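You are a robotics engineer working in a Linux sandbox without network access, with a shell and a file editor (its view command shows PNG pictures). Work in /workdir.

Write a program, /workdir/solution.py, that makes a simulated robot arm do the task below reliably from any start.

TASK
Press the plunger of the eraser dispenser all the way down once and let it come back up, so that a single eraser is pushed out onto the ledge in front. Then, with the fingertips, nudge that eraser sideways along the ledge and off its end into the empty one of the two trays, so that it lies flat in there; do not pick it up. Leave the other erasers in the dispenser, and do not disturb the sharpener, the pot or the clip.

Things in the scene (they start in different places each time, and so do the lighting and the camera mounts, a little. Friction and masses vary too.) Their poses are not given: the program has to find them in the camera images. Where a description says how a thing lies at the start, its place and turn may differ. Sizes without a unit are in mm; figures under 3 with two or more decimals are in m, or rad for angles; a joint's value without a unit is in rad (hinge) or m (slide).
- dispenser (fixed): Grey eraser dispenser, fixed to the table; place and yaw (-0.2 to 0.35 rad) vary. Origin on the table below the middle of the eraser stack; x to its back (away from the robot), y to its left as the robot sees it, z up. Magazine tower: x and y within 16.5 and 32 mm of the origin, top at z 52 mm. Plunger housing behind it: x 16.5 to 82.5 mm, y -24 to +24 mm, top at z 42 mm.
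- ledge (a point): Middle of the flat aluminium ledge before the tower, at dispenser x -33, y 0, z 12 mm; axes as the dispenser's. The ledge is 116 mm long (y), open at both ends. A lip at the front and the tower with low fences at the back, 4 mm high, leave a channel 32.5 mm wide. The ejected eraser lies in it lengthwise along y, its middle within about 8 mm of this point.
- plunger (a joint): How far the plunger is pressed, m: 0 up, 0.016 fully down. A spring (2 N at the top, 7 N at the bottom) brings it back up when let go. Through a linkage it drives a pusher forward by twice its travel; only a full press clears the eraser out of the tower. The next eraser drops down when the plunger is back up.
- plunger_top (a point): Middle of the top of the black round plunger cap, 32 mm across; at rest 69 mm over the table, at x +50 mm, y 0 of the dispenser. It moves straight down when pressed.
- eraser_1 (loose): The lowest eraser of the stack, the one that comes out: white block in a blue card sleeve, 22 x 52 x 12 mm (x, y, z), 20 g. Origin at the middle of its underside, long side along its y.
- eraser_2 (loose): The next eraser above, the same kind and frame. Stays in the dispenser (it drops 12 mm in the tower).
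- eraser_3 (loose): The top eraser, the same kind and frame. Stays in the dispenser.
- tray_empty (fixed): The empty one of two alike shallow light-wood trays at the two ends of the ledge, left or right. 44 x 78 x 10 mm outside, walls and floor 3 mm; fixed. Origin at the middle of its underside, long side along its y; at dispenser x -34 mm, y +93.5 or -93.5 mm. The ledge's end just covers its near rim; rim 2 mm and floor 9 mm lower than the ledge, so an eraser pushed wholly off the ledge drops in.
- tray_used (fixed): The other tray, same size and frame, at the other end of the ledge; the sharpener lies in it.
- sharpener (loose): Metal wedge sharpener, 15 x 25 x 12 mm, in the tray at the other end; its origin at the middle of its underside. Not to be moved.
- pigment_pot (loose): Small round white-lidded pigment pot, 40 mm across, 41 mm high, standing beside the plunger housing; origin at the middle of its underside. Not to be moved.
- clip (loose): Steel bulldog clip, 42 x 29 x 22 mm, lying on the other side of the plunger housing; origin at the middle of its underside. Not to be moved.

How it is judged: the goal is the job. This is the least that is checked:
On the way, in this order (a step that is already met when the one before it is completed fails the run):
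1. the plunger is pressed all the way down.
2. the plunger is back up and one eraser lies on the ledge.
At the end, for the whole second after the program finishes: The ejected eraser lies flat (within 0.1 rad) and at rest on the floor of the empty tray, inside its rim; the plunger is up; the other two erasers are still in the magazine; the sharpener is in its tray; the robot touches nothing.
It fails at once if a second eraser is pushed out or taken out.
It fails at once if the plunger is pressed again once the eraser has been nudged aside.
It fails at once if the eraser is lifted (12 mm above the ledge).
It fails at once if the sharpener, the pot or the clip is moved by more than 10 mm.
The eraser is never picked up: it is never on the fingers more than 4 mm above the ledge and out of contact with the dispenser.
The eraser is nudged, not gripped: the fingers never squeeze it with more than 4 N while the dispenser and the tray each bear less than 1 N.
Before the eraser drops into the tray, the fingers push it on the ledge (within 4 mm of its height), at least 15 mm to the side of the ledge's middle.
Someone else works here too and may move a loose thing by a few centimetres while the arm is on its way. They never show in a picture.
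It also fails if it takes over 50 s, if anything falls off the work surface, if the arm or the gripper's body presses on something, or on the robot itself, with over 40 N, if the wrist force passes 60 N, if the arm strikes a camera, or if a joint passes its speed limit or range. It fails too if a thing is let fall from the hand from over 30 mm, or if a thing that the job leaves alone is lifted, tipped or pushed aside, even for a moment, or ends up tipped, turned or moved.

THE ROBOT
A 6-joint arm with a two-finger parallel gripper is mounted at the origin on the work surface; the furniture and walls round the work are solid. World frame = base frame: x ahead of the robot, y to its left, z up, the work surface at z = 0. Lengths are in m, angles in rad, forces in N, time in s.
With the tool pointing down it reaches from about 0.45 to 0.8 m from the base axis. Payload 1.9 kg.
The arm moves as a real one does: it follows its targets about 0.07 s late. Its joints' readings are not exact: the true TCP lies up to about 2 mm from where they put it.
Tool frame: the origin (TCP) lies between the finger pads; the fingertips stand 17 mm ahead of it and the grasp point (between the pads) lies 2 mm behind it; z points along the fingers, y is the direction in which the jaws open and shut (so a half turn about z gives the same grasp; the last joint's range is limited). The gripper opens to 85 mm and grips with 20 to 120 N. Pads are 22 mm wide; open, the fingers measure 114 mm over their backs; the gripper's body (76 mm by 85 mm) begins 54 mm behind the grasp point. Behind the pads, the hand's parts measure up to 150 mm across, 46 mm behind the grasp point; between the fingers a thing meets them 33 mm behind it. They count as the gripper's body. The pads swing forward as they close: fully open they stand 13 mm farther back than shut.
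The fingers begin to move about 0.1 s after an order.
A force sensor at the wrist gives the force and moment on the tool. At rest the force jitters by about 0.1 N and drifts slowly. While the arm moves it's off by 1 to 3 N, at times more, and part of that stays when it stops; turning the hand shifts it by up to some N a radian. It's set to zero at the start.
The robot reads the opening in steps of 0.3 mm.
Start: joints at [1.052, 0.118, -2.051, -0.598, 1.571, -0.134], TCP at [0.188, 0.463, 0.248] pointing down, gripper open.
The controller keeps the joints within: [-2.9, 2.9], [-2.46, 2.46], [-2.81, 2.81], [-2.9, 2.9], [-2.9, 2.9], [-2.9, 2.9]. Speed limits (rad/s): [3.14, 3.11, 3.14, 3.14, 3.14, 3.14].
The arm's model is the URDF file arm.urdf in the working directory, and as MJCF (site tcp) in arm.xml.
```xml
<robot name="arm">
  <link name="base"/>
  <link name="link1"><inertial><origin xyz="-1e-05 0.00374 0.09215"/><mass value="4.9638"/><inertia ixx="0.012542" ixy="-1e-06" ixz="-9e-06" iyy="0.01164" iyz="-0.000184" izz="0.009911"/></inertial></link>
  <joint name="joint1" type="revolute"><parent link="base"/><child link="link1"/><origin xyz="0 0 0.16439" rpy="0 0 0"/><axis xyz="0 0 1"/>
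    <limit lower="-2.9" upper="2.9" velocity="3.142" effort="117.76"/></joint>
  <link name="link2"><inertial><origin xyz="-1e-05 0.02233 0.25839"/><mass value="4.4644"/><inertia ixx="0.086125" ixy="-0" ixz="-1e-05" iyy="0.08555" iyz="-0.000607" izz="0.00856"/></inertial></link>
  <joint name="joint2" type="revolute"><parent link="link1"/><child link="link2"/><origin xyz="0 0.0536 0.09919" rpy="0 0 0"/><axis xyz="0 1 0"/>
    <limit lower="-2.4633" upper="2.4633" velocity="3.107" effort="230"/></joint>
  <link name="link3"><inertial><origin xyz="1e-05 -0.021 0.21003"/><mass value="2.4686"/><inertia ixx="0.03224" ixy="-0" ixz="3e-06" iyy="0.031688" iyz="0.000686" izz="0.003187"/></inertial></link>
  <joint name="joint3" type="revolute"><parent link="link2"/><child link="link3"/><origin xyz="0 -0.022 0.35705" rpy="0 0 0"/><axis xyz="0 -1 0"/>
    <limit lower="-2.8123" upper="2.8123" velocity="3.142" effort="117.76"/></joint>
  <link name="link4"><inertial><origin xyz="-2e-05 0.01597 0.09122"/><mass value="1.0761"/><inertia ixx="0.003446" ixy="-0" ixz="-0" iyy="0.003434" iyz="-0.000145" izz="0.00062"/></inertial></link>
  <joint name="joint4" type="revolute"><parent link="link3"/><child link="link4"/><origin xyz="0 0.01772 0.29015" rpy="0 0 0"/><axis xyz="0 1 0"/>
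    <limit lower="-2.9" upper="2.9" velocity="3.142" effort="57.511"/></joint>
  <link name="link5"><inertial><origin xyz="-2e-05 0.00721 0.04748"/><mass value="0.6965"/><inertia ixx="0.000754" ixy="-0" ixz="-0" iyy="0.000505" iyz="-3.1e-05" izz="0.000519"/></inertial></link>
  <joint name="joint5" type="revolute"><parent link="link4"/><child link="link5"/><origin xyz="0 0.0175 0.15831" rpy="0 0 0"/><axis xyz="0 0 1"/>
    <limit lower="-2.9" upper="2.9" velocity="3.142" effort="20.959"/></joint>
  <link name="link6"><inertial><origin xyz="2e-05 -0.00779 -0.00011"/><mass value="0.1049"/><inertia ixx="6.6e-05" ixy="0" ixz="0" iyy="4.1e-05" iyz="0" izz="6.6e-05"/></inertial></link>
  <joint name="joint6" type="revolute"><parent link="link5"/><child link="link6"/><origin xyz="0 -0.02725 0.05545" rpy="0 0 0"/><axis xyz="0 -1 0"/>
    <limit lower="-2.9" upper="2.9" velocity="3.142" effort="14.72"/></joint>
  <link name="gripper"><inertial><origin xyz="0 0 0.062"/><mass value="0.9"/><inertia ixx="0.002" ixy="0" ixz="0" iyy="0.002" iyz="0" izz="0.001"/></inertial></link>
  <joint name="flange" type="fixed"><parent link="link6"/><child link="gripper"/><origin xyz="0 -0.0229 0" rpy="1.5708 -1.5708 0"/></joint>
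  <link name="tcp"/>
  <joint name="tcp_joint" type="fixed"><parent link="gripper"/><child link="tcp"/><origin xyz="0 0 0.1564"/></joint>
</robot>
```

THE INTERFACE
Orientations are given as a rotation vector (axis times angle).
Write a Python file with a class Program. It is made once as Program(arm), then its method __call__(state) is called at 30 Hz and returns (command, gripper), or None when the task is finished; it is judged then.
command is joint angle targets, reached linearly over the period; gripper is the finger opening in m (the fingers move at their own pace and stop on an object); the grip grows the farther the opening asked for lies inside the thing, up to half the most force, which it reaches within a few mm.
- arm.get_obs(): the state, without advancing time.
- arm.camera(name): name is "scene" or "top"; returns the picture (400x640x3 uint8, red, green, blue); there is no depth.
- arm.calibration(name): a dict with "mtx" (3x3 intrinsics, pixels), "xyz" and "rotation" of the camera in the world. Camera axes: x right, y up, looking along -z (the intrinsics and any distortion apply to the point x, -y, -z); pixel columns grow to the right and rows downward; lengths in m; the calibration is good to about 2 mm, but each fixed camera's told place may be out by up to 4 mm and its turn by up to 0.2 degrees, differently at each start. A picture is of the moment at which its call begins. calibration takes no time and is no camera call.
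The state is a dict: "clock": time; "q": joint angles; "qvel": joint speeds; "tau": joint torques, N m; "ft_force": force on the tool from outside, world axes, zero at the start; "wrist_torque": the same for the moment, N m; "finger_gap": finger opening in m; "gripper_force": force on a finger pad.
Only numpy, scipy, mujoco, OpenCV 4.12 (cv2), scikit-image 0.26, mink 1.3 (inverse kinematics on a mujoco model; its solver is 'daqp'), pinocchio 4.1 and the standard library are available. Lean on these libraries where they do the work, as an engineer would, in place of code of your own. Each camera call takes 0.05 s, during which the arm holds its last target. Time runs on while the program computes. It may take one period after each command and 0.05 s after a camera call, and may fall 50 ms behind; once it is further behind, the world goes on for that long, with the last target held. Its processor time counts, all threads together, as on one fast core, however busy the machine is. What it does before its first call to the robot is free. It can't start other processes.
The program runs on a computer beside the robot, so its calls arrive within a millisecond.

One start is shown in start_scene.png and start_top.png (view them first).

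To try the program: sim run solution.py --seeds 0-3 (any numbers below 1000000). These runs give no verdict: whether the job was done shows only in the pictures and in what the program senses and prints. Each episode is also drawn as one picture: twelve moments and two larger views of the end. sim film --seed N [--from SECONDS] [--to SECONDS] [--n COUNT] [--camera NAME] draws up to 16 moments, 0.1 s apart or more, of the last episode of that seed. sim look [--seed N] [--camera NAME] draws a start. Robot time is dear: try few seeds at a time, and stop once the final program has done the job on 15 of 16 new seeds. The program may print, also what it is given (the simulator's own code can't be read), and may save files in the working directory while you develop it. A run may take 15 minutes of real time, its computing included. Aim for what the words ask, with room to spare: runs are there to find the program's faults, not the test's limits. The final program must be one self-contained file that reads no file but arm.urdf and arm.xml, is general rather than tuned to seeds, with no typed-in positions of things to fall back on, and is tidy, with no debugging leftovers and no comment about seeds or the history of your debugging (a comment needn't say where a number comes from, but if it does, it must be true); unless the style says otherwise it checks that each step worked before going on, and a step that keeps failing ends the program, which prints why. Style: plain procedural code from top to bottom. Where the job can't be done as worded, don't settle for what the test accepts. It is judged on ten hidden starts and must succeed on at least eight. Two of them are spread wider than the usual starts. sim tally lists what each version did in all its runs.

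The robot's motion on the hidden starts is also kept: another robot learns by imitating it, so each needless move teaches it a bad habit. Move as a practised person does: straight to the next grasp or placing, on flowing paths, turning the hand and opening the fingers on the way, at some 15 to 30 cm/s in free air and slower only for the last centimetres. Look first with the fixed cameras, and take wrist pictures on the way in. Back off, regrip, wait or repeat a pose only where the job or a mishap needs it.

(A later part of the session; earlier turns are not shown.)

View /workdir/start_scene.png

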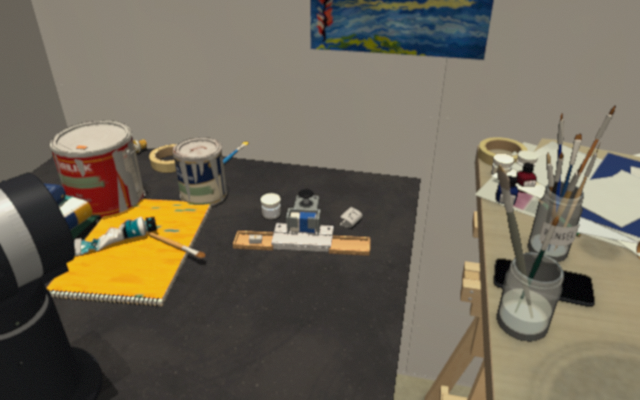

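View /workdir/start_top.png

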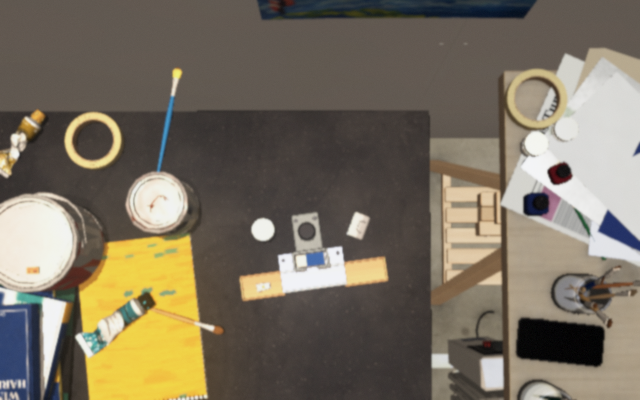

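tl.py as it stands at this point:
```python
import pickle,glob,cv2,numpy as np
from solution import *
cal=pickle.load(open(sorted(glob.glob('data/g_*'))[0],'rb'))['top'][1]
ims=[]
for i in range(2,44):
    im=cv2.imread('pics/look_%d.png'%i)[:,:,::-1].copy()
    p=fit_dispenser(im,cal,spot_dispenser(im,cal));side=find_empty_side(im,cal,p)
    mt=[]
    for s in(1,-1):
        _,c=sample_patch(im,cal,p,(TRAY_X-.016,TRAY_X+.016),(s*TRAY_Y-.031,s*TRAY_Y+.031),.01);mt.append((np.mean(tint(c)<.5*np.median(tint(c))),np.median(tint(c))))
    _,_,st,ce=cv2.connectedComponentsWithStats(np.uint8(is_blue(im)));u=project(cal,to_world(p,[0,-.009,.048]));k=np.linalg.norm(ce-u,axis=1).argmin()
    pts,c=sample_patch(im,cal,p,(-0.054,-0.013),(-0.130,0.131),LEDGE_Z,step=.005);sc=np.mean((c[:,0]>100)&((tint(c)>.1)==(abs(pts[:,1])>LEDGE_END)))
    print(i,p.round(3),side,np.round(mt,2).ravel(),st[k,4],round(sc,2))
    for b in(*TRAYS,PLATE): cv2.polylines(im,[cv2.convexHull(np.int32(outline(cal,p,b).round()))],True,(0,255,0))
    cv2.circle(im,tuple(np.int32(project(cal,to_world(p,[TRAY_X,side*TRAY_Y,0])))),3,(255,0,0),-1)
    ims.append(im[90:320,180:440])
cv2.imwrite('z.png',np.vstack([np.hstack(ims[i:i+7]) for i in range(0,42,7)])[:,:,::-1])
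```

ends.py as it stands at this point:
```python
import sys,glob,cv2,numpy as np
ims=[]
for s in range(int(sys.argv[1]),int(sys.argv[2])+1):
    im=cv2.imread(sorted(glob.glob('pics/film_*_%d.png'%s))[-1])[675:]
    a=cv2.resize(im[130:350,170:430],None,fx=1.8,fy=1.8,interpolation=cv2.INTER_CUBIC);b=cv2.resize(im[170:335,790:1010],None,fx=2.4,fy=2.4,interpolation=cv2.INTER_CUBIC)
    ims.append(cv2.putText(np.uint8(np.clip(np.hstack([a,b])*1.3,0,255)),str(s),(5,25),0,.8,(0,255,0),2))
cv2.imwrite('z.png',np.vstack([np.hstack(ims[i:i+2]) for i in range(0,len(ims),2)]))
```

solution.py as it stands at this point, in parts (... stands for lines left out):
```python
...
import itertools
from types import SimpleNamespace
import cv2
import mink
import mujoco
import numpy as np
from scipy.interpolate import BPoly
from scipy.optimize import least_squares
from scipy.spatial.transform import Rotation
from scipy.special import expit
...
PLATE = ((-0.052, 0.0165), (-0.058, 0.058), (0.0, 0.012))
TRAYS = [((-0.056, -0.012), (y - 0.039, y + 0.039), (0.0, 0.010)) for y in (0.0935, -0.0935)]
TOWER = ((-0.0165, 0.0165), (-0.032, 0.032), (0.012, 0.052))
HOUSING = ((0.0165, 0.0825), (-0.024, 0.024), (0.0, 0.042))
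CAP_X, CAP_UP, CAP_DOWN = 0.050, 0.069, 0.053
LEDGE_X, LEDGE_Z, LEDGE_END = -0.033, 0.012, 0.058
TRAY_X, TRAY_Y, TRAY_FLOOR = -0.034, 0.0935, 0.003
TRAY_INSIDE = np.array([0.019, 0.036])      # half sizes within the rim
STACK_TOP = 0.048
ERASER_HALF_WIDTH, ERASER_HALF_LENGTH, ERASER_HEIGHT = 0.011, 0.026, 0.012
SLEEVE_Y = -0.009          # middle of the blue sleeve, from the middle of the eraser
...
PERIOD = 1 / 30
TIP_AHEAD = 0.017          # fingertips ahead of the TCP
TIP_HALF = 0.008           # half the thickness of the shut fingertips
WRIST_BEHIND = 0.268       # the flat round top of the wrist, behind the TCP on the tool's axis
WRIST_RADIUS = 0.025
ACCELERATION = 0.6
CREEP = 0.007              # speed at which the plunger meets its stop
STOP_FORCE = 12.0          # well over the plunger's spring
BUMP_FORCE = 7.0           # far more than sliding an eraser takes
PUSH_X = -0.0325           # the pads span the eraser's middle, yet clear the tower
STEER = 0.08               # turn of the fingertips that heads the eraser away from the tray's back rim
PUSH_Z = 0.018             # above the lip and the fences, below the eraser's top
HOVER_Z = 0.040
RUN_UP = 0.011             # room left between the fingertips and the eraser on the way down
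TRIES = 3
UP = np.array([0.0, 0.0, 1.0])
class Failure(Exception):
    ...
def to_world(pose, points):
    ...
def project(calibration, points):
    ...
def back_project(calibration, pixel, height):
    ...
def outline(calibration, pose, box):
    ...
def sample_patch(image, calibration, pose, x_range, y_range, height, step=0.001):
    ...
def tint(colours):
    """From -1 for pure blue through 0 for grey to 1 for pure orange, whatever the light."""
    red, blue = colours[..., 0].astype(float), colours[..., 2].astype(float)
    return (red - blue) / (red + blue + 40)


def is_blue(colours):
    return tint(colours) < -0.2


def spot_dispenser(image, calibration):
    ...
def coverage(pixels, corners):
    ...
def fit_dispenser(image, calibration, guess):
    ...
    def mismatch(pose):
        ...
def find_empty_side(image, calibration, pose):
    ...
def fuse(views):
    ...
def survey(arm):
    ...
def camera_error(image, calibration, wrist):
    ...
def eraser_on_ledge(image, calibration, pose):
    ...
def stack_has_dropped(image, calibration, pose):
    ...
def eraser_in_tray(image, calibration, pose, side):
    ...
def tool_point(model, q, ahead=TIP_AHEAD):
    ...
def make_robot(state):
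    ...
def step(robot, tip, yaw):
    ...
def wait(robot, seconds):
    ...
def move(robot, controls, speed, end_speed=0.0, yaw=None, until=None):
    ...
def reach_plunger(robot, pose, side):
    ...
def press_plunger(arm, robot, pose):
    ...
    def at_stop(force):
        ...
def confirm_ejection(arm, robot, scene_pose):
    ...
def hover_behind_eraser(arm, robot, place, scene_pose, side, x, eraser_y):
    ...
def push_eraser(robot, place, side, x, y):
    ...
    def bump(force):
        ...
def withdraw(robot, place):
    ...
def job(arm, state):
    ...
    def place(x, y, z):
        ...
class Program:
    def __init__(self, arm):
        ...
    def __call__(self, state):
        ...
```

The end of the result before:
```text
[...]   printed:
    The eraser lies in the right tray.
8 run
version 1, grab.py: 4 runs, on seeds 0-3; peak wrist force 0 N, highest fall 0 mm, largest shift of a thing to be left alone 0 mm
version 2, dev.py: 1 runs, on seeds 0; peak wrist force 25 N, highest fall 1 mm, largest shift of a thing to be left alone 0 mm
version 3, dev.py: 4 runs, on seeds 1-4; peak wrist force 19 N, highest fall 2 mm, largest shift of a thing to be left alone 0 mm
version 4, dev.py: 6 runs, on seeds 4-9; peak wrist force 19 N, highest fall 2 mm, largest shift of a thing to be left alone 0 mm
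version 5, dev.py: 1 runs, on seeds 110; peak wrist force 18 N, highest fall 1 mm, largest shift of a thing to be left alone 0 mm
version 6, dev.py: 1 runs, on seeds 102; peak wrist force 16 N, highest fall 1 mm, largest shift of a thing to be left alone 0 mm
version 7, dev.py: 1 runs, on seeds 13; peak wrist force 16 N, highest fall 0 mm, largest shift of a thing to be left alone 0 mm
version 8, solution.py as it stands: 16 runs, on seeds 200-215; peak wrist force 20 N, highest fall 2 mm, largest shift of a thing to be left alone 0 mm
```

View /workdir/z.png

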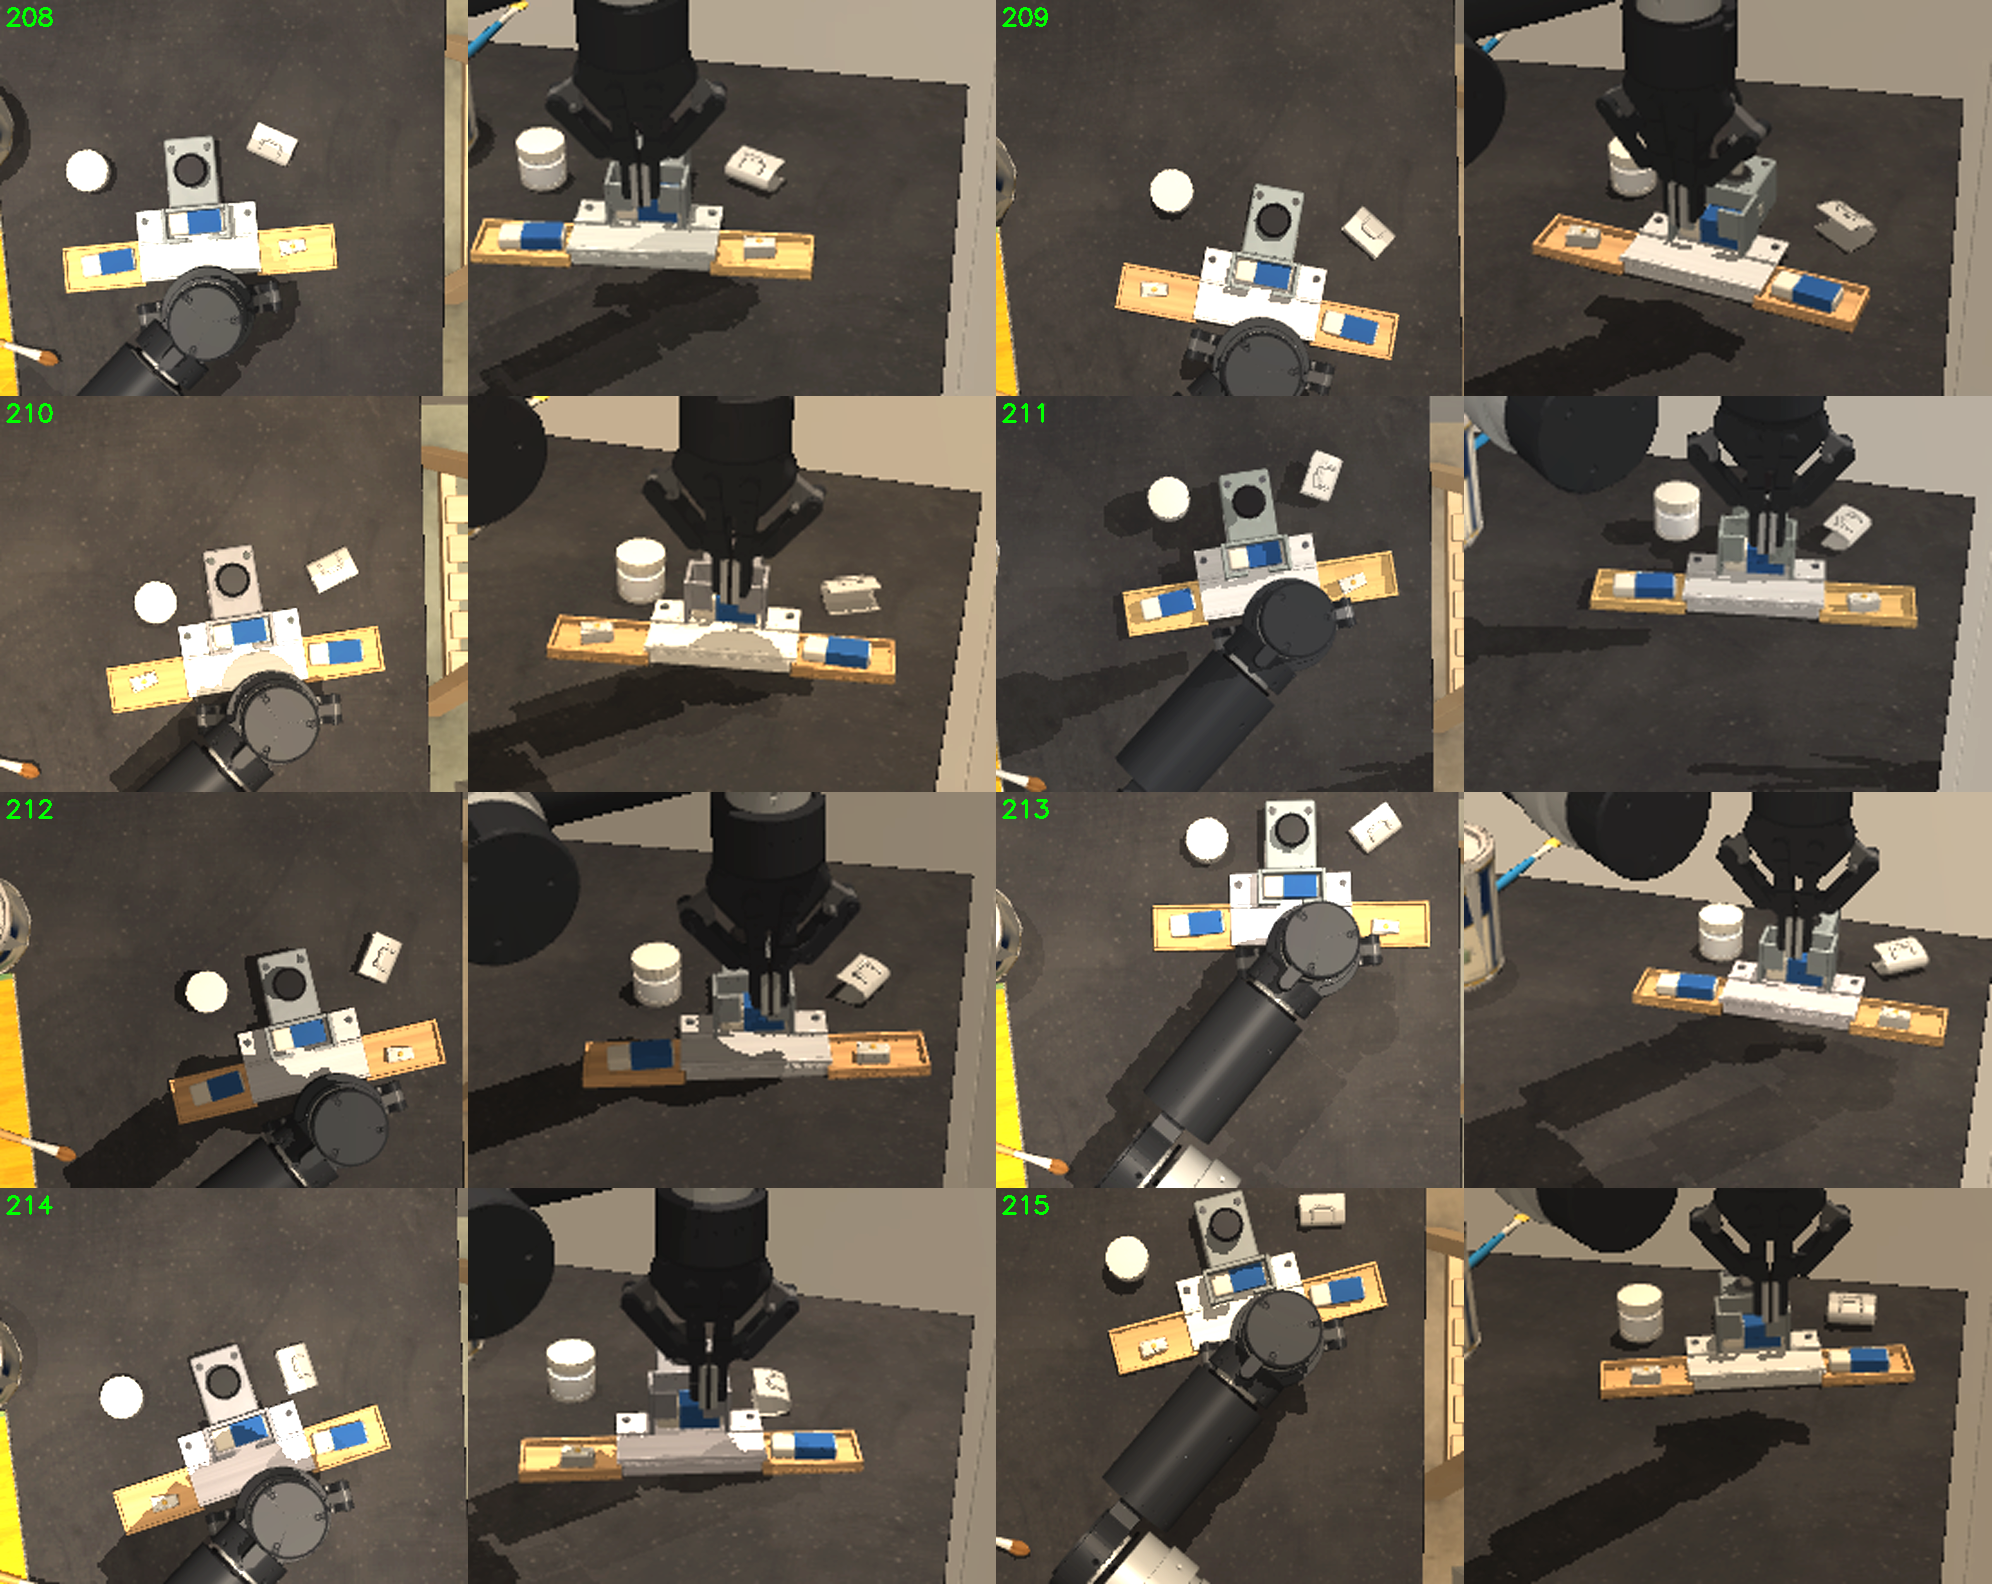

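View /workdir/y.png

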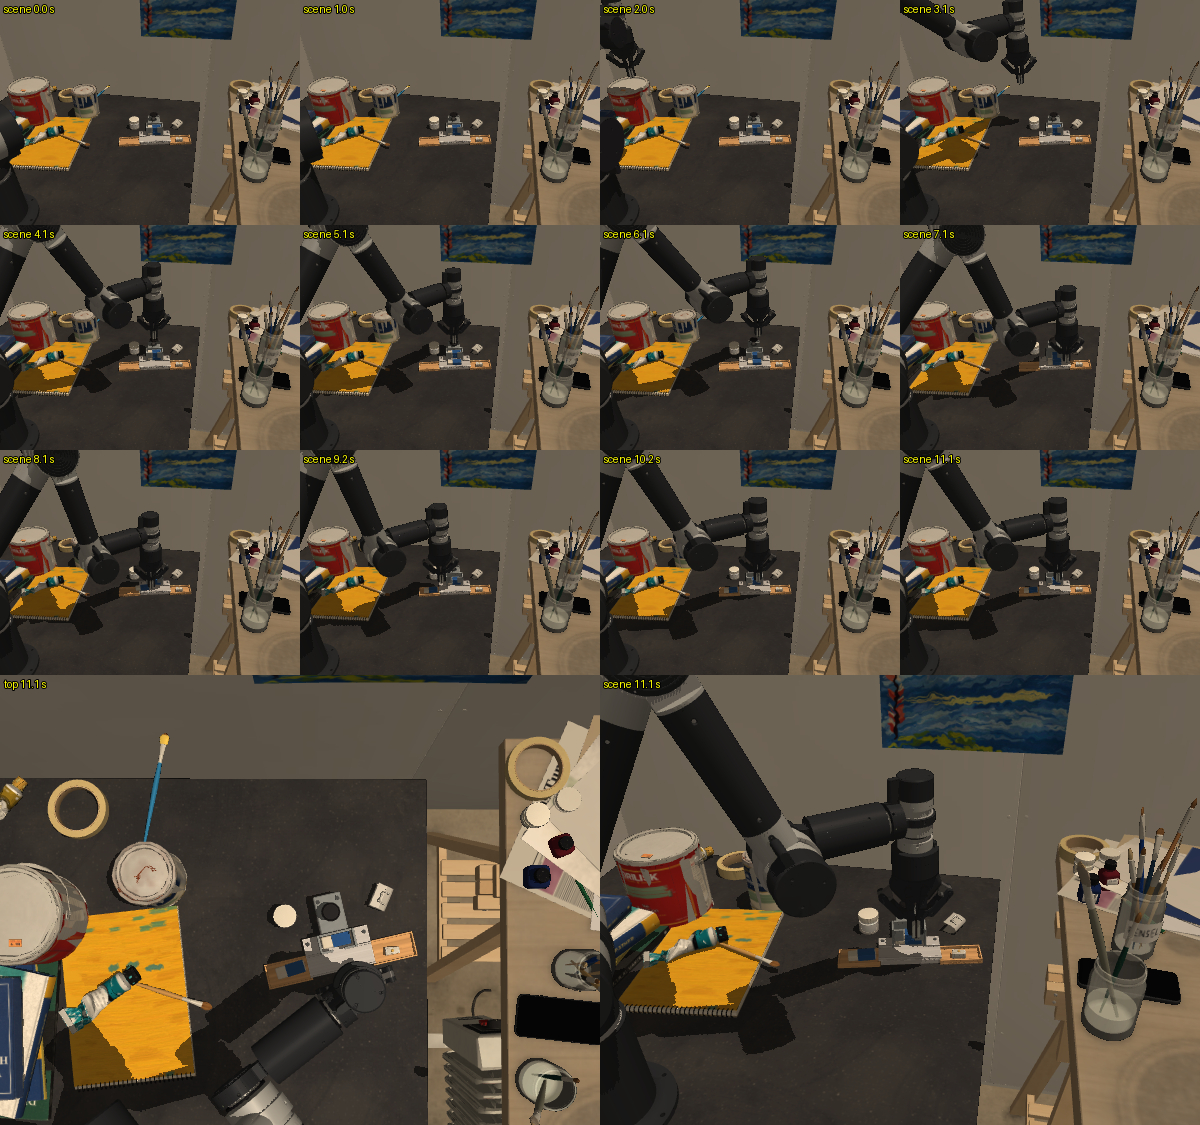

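```bash
cd /workdir; cat solution.py wrap.txt > dev.py; sim run dev.py --seeds 212 | grep -v drawn; python summ.py 1; cat > bl.py <<'E'
import pickle,glob,numpy as np
from solution import *
for f in sorted(glob.glob('data/r_*'))[5:]:
    log,pics=pickle.load(open(f,'rb'))
    tp=fit_dispenser(*pics[0][2:],spot_dispenser(*pics[0][2:]));sp=fit_dispenser(*pics[1][2:],tp);side=find_empty_side(*pics[0][2:],tp)
    T=lambda p,*a:tint(sample_patch(*p[2:],*a)[1])
    led=[T(pics[i],sp,(-0.052,-0.036),(-0.12,0.12),.024) for i in(1,3,4)];tr=T(pics[-1],tp,(-.069,.001),(side*.0935-.055,side*.0935+.055),.015);st=T(pics[3],sp,(-0.001,0.009),(-0.020,0.002),.048)
    print(f[-10:-4],'min: empty ledge %.2f ledge %.2f %.2f tray %.2f stack %.2f'%(*[l.min() for l in led],tr.min(),st.min()),[(th,[int((l<th).sum()) for l in(*led,tr)],round(float((st<th).mean()),2)) for th in(-.2,-.12)],eraser_in_tray(*pics[-1][2:],tp,side))
E
python bl.py
```

View /workdir/z.png

```text
seed 212: ran (11.17 s, 0.08 s of it while the program computed)
  peaks (forces smoothed over 0.04 s; joint_speed as a share of its limit): {'wrist_N': 17.01, 'joint_speed': 0.22}
  printed:
    Stopped: the eraser has left the ledge but does not lie within the tray's rim
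    data/r_1799216190107.pkl
1 run
camerr [0.9 0.5] vs fused [0.5 0.4]
190107 pose [ 432.3 -326.   232.7] sc-top [-5.3 -2.2  7.3] side 1 zb 53.5 Fpress 15 minr 0.41
    ey [1.7 1.8] stack 1.00 0.00 pushz [17.  18.6] Fpush 1.9 sleeve n 212 centre [-30.   92.1] yaw -0.07
463002 min: empty ledge -0.01 ledge -0.33 -0.33 tray -0.46 stack -0.01 [(-0.2, [0, 331, 333, 520], 0.0), (-0.12, [0, 411, 413, 583], 0.0)] True
465511 min: empty ledge 0.02 ledge -0.41 -0.41 tray -0.42 stack -0.02 [(-0.2, [0, 417, 427, 530], 0.0), (-0.12, [0, 460, 459, 601], 0.0)] True
465734 min: empty ledge 0.01 ledge -0.44 -0.40 tray -0.43 stack -0.05 [(-0.2, [0, 380, 413, 490], 0.0), (-0.12, [0, 439, 446, 557], 0.0)] True
466630 min: empty ledge 0.02 ledge -0.43 -0.30 tray -0.46 stack -0.02 [(-0.2, [0, 358, 372, 511], 0.0), (-0.12, [0, 425, 445, 564], 0.0)] True
493807 min: empty ledge 0.00 ledge -0.38 -0.29 tray -0.44 stack 0.02 [(-0.2, [0, 360, 375, 510], 0.0), (-0.12, [0, 440, 432, 576], 0.0)] True
495648 min: empty ledge 0.02 ledge -0.44 -0.47 tray -0.46 stack -0.02 [(-0.2, [0, 435, 435, 523], 0.0), (-0.12, [0, 466, 466, 585], 0.0)] True
728269 min: empty ledge 0.05 ledge -0.43 -0.42 tray -0.45 stack 0.02 [(-0.2, [0, 429, 428, 531], 0.0), (-0.12, [0, 461, 459, 590], 0.0)] True
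750805 min: empty ledge 0.00 ledge -0.45 -0.44 tray -0.39 stack -0.04 [(-0.2, [0, 409, 409, 496], 0.0), (-0.12, [0, 463, 464, 565], 0.0)] True
784066 min: empty ledge 0.01 ledge -0.45 -0.45 tray -0.41 stack -0.02 [(-0.2, [0, 425, 427, 505], 0.0), (-0.12, [0, 456, 457, 559], 0.0)] True
190107 min: empty ledge 0.04 ledge -0.40 -0.33 tray -0.22 stack -0.04 [(-0.2, [0, 339, 370, 212], 0.0), (-0.12, [0, 407, 442, 452], 0.0)] False
```

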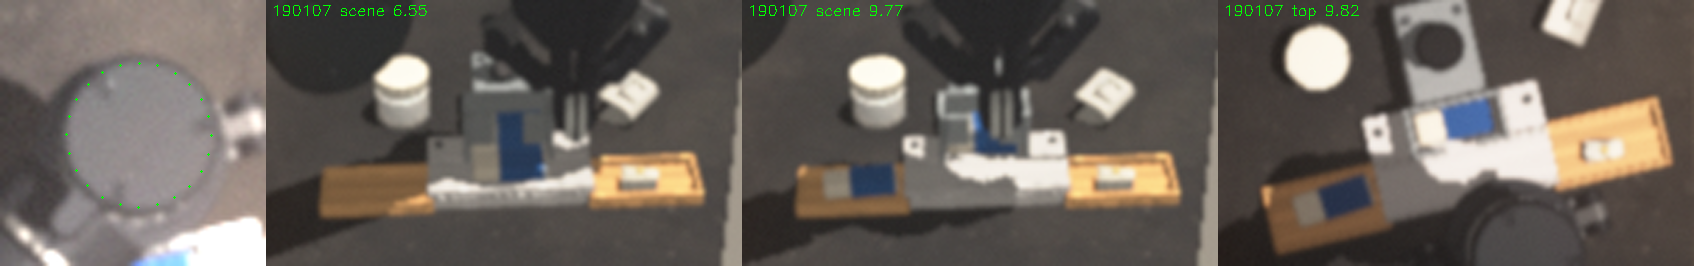

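```bash
cd /workdir; python tl.py > before.txt; sed -i 's/return tint(colours) < -0.2$/return tint(colours) < -0.11/; s/0 for grey to 1 for pure orange, whatever the light\./0 for grey to 1 for pure orange; weaker in deep shade./' solution.py; grep -n -A1 "def is_blue\|def tint" solution.py; python tl.py > after.txt; python - <<'E'
import re,numpy as np
L=lambda f:np.array([[float(x) for x in re.findall(r'-?\d+\.?\d*',l)] for l in open(f)])
a,b=L('before.txt'),L('after.txt');print('max pose/side change',abs(a-b)[:,1:5].max(0),'blob area',b[:,9].min(),b[:,9].max(),'score',b[:,10].min())
E
python bl.py | awk '{print $1,$NF}' | xargs; python summ.py 10 | grep ' ey'
```

```text
89:def tint(colours):
90-    """From -1 for pure blue through 0 for grey to 1 for pure orange; weaker in deep shade."""
--
95:def is_blue(colours):
96-    return tint(colours) < -0.11
max pose/side change [0.    0.    0.001 0.   ] blob area 200.0 248.0 score 0.93
463002 True 465511 True 465734 True 466630 True 493807 True 495648 True 728269 True 750805 True 784066 True 190107 True
    ey [-1.8 -1.8] stack 1.00 0.00 pushz [17.5 18.8] Fpush 2.5 sleeve n 589 centre [-32.7 -87.4] yaw 0.08
    ey [0.3 0.4] stack 1.00 0.00 pushz [16.9 18.7] Fpush 1.5 sleeve n 609 centre [-30.7  90.9] yaw -0.09
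    ey [ 0.  -0.2] stack 1.00 0.00 pushz [16.8 18.6] Fpush 2.3 sleeve n 566 centre [-30.6  88.9] yaw -0.05
    ey [-0.8 -0.7] stack 1.00 0.00 pushz [17.5 18.6] Fpush 1.5 sleeve n 576 centre [-30.1  90.7] yaw -0.09
    ey [1.1 1.1] stack 1.00 0.00 pushz [17.7 18.8] Fpush 2.3 sleeve n 587 centre [-32.4 -88.2] yaw 0.09
    ey [0.9 0.9] stack 1.00 0.00 pushz [17.7 18.8] Fpush 1.9 sleeve n 595 centre [-33.  -87.2] yaw 0.06
    ey [-0.6 -0.7] stack 1.00 0.00 pushz [17.5 18.9] Fpush 3.0 sleeve n 599 centre [-32. -89.] yaw 0.06
    ey [-0.7 -0.6] stack 1.00 0.00 pushz [17.9 19. ] Fpush 1.3 sleeve n 573 centre [-31.7 -87. ] yaw 0.06
    ey [-0.9 -0.8] stack 1.00 0.00 pushz [17.1 18.7] Fpush 18.4 sleeve n 566 centre [-34.  -87.2] yaw 0.10
    ey [1.5 1.8] stack 1.00 0.00 pushz [17.  18.6] Fpush 1.9 sleeve n 468 centre [-29.4  89.6] yaw -0.08
```

```bash
cd /workdir; sim run solution.py --seeds 300-307 | grep -v "drawn\|printed"; python ends.py 300 307
```

View /workdir/z.png

```text
seed 300: ran (11.12 s, 0.18 s of it while the program computed)
  peaks (forces smoothed over 0.04 s; joint_speed as a share of its limit): {'wrist_N': 18.69, 'joint_speed': 0.24}
    The eraser lies in the right tray.
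seed 301: ran (11.12 s, 0.18 s of it while the program computed)
  peaks (forces smoothed over 0.04 s; joint_speed as a share of its limit): {'wrist_N': 15.92, 'joint_speed': 0.28}
    The eraser lies in the right tray.
seed 302: ran (11.37 s, 0.28 s of it while the program computed)
  peaks (forces smoothed over 0.04 s; joint_speed as a share of its limit): {'wrist_N': 17.22, 'joint_speed': 0.27}
    The eraser lies in the right tray.
seed 303: ran (11.24 s, 0.14 s of it while the program computed)
  peaks (forces smoothed over 0.04 s; joint_speed as a share of its limit): {'wrist_N': 17.1, 'joint_speed': 0.2}
    The eraser lies in the left tray.
seed 304: ran (11.16 s, 0.19 s of it while the program computed)
  peaks (forces smoothed over 0.04 s; joint_speed as a share of its limit): {'wrist_N': 17.77, 'joint_speed': 0.21}
    The eraser lies in the left tray.
seed 305: ran (10.78 s, 0.05 s of it while the program computed)
  peaks (forces smoothed over 0.04 s; joint_speed as a share of its limit): {'wrist_N': 17.72, 'joint_speed': 0.24}
    The eraser lies in the right tray.
seed 306: ran (10.87 s, 0.07 s of it while the program computed)
  peaks (forces smoothed over 0.04 s; joint_speed as a share of its limit): {'wrist_N': 15.78, 'joint_speed': 0.26}
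    The eraser lies in the right tray.
seed 307: ran (10.67 s)
  peaks (forces smoothed over 0.04 s; joint_speed as a share of its limit): {'wrist_N': 18.69, 'joint_speed': 0.25}
    The eraser lies in the right tray.
8 run
```

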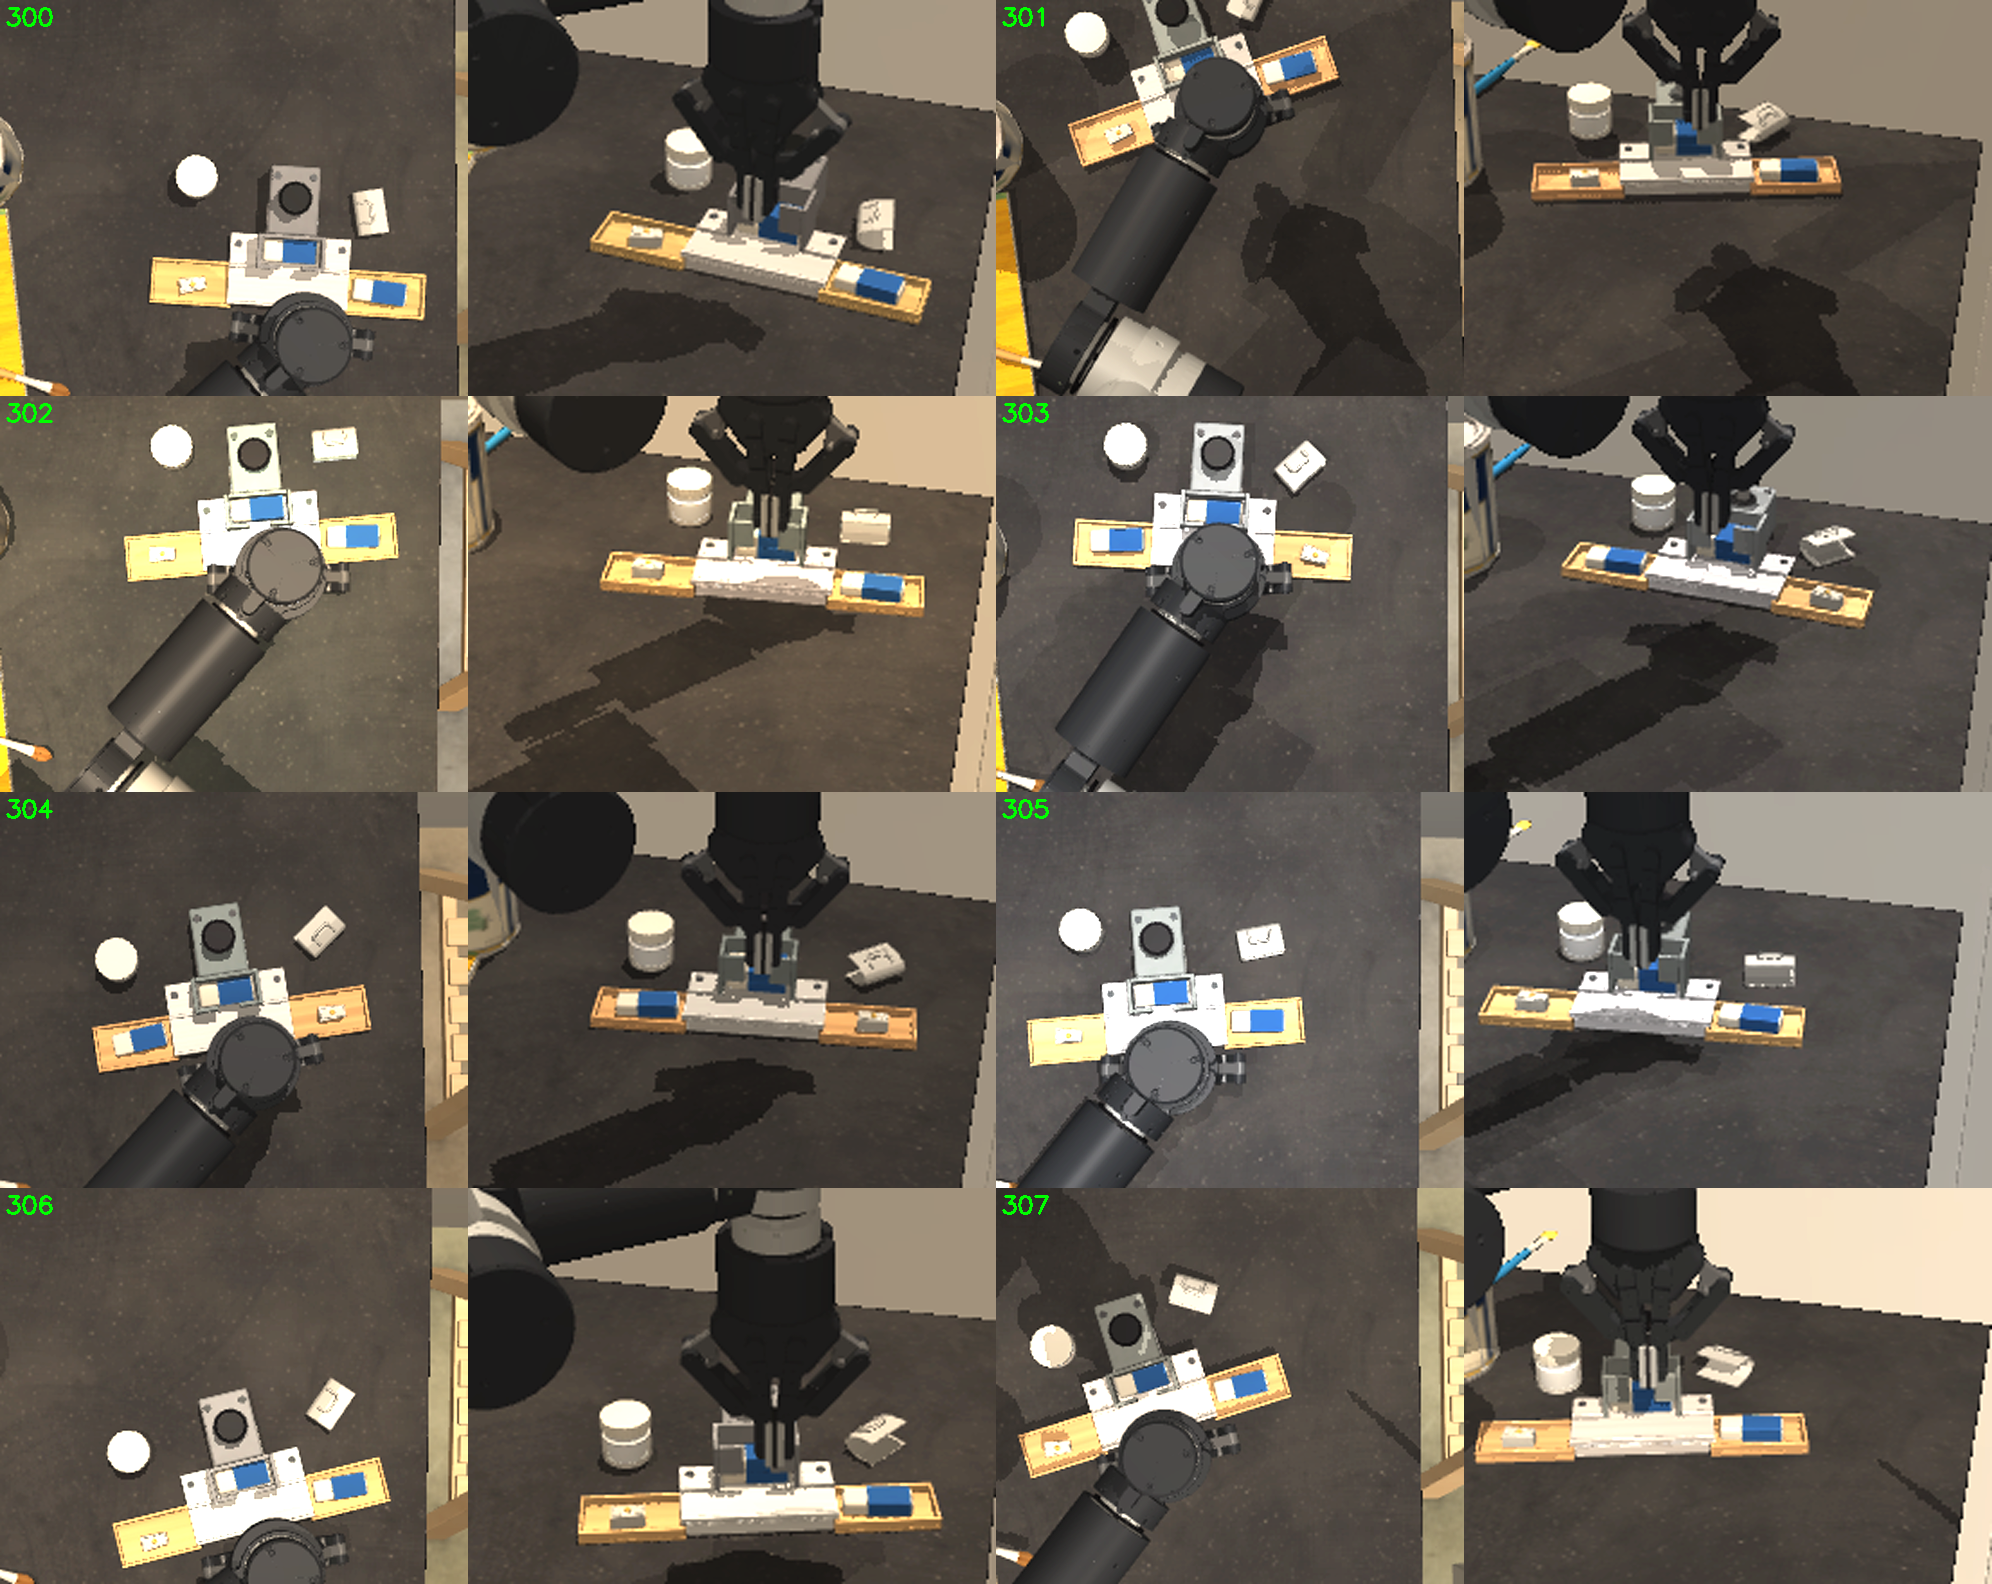

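```bash
cd /workdir; sim run solution.py --seeds 308-315 | grep -v "drawn\|printed"; python ends.py 308 315; sim tally | tail -2
```

View /workdir/z.png

```text
seed 308: ran (11.32 s, 0.23 s of it while the program computed)
  peaks (forces smoothed over 0.04 s; joint_speed as a share of its limit): {'wrist_N': 17.64, 'joint_speed': 0.2}
    The eraser lies in the left tray.
seed 309: ran (11.31 s, 0.11 s of it while the program computed)
  peaks (forces smoothed over 0.04 s; joint_speed as a share of its limit): {'wrist_N': 16.05, 'joint_speed': 0.28}
    The eraser lies in the right tray.
seed 310: ran (11.3 s, 0.3 s of it while the program computed)
  peaks (forces smoothed over 0.04 s; joint_speed as a share of its limit): {'wrist_N': 17.27, 'joint_speed': 0.25}
    The eraser lies in the right tray.
seed 311: ran (10.95 s, 0.12 s of it while the program computed)
  peaks (forces smoothed over 0.04 s; joint_speed as a share of its limit): {'wrist_N': 16.74, 'joint_speed': 0.2}
    The eraser lies in the left tray.
seed 312: ran (10.88 s, 0.05 s of it while the program computed)
  peaks (forces smoothed over 0.04 s; joint_speed as a share of its limit): {'wrist_N': 19.98, 'joint_speed': 0.22}
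    The eraser lies in the left tray.
seed 313: ran (11.38 s, 0.22 s of it while the program computed)
  peaks (forces smoothed over 0.04 s; joint_speed as a share of its limit): {'wrist_N': 16.72, 'joint_speed': 0.3}
    The eraser lies in the right tray.
seed 314: ran (11.25 s, 0.05 s of it while the program computed)
  peaks (forces smoothed over 0.04 s; joint_speed as a share of its limit): {'wrist_N': 15.95, 'joint_speed': 0.28}
    The eraser lies in the right tray.
seed 315: ran (10.72 s, 0.06 s of it while the program computed)
  peaks (forces smoothed over 0.04 s; joint_speed as a share of its limit): {'wrist_N': 16.12, 'joint_speed': 0.26}
    The eraser lies in the right tray.
8 run
version 9, dev.py: 1 runs, on seeds 212; peak wrist force 17 N, highest fall 1 mm, largest shift of a thing to be left alone 0 mm
version 10, solution.py as it stands: 16 runs, on seeds 300-315; peak wrist force 20 N, highest fall 2 mm, largest shift of a thing to be left alone 0 mm
```

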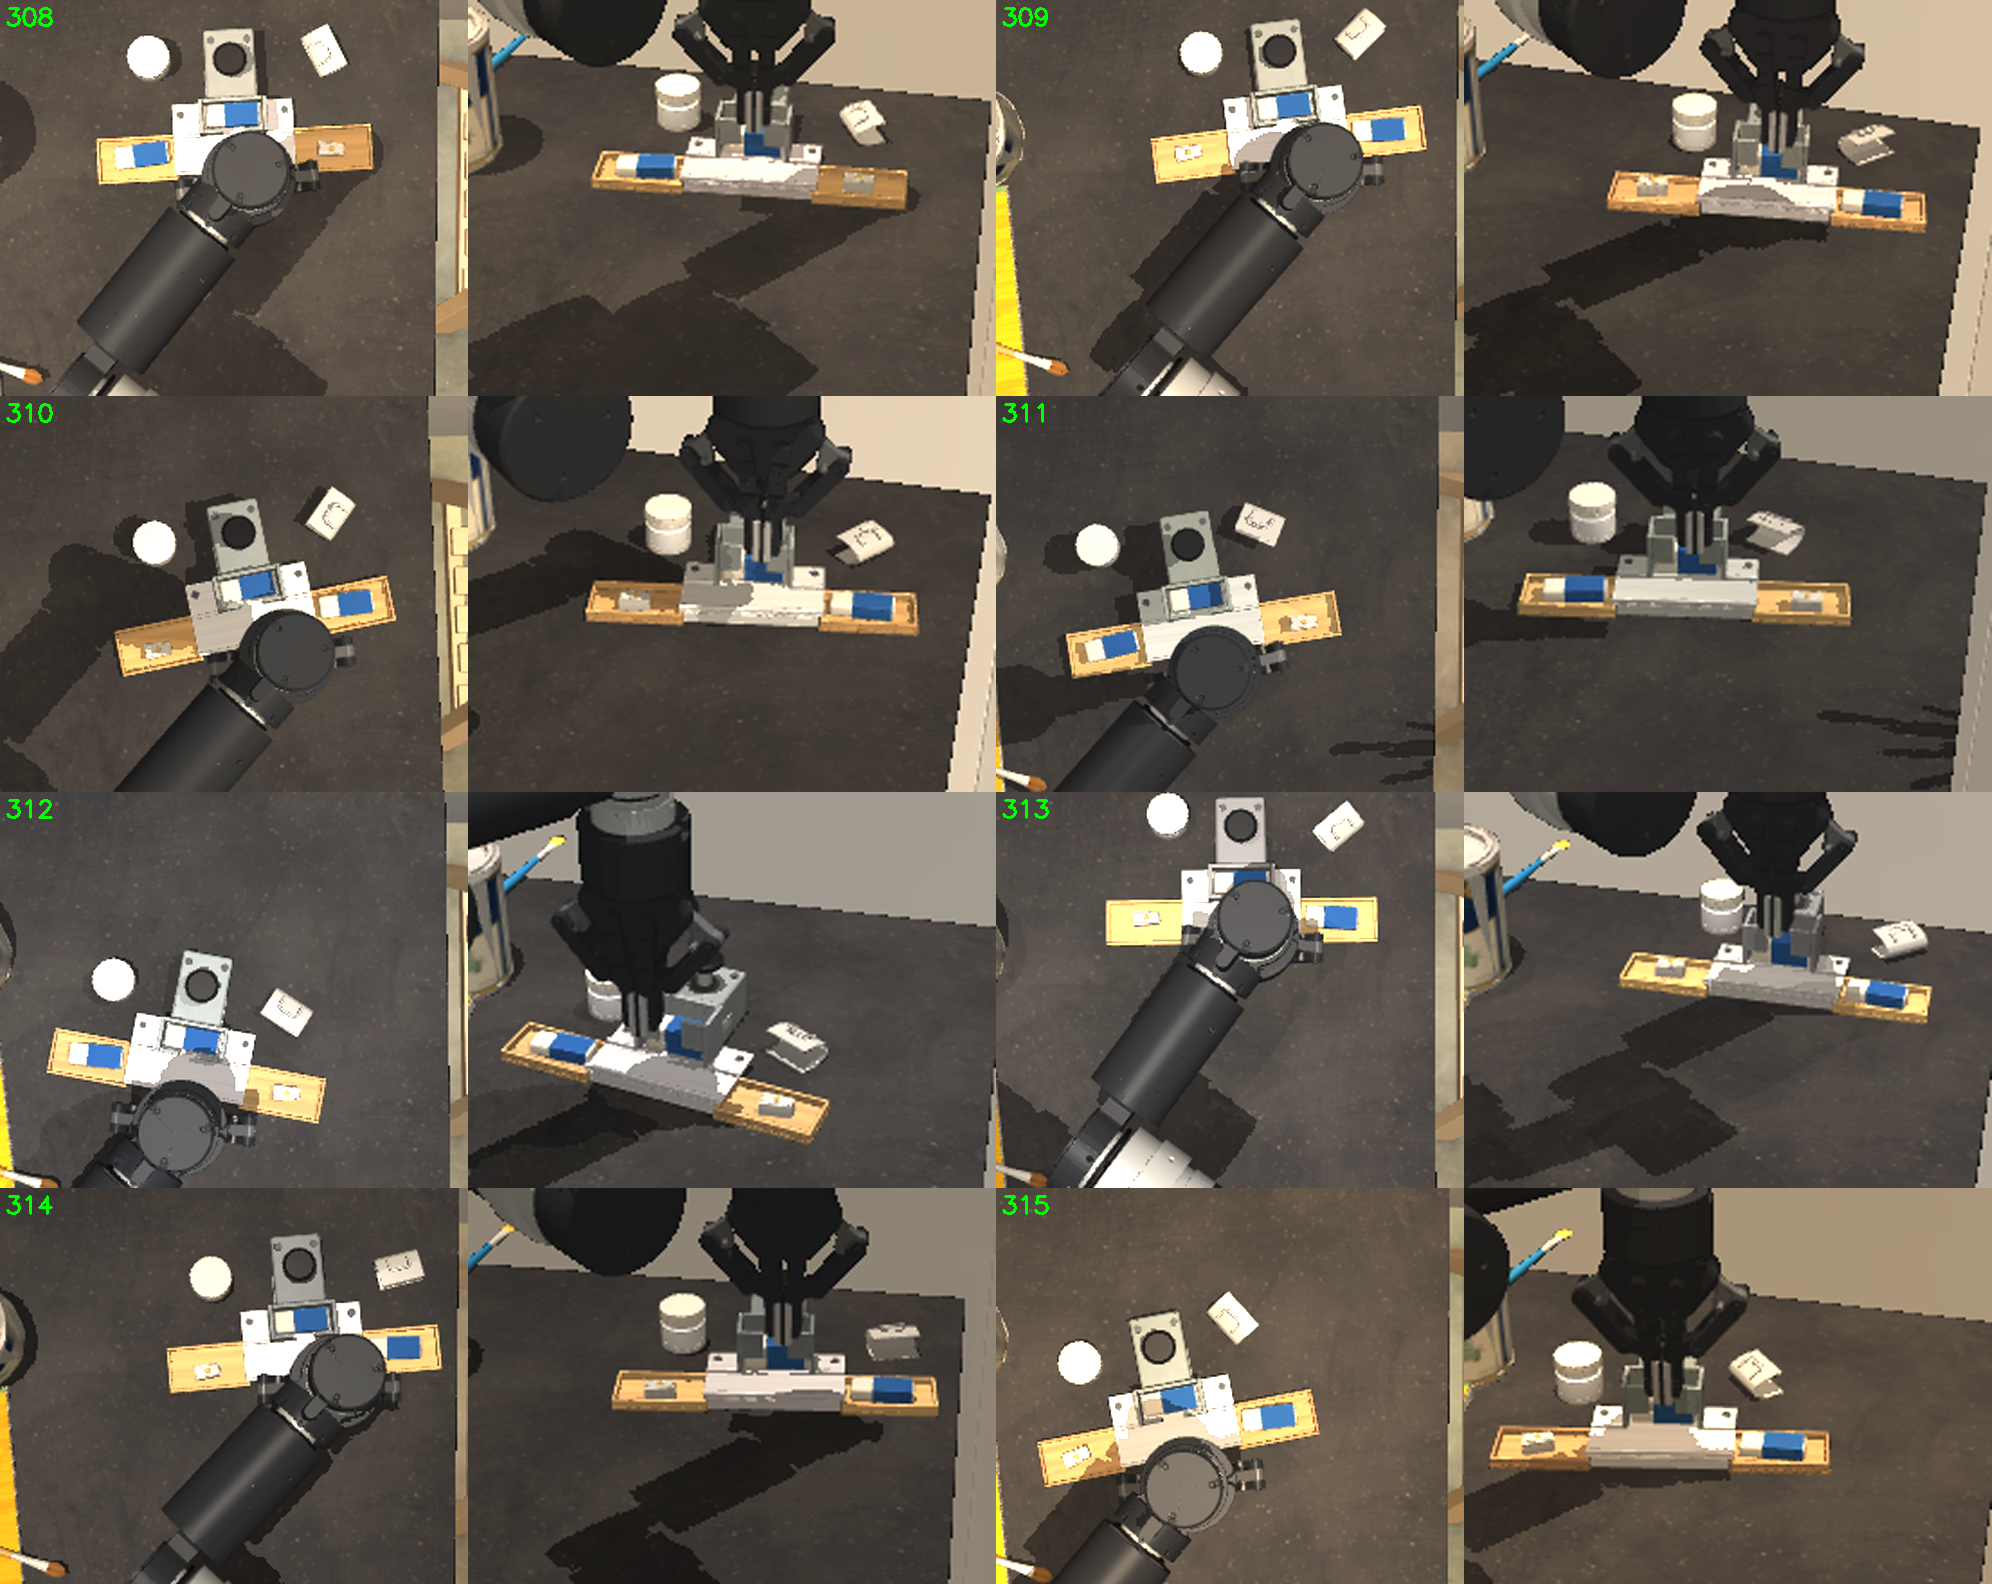

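```bash
cd /workdir; rm -rf data __pycache__ dev.py wrap.txt grab.py vis.py tv.py tl.py plot.py summ.py wr.py wz.py wc.py wv.py bl.py ends.py before.txt after.txt y.png z.png; ls; sim tally | tail -1
```

```text
arm.urdf
arm.xml
pics
solution.py
start_scene.png
start_top.png
version 10, solution.py as it stands: 16 runs, on seeds 300-315; peak wrist force 20 N, highest fall 2 mm, largest shift of a thing to be left alone 0 mm
```

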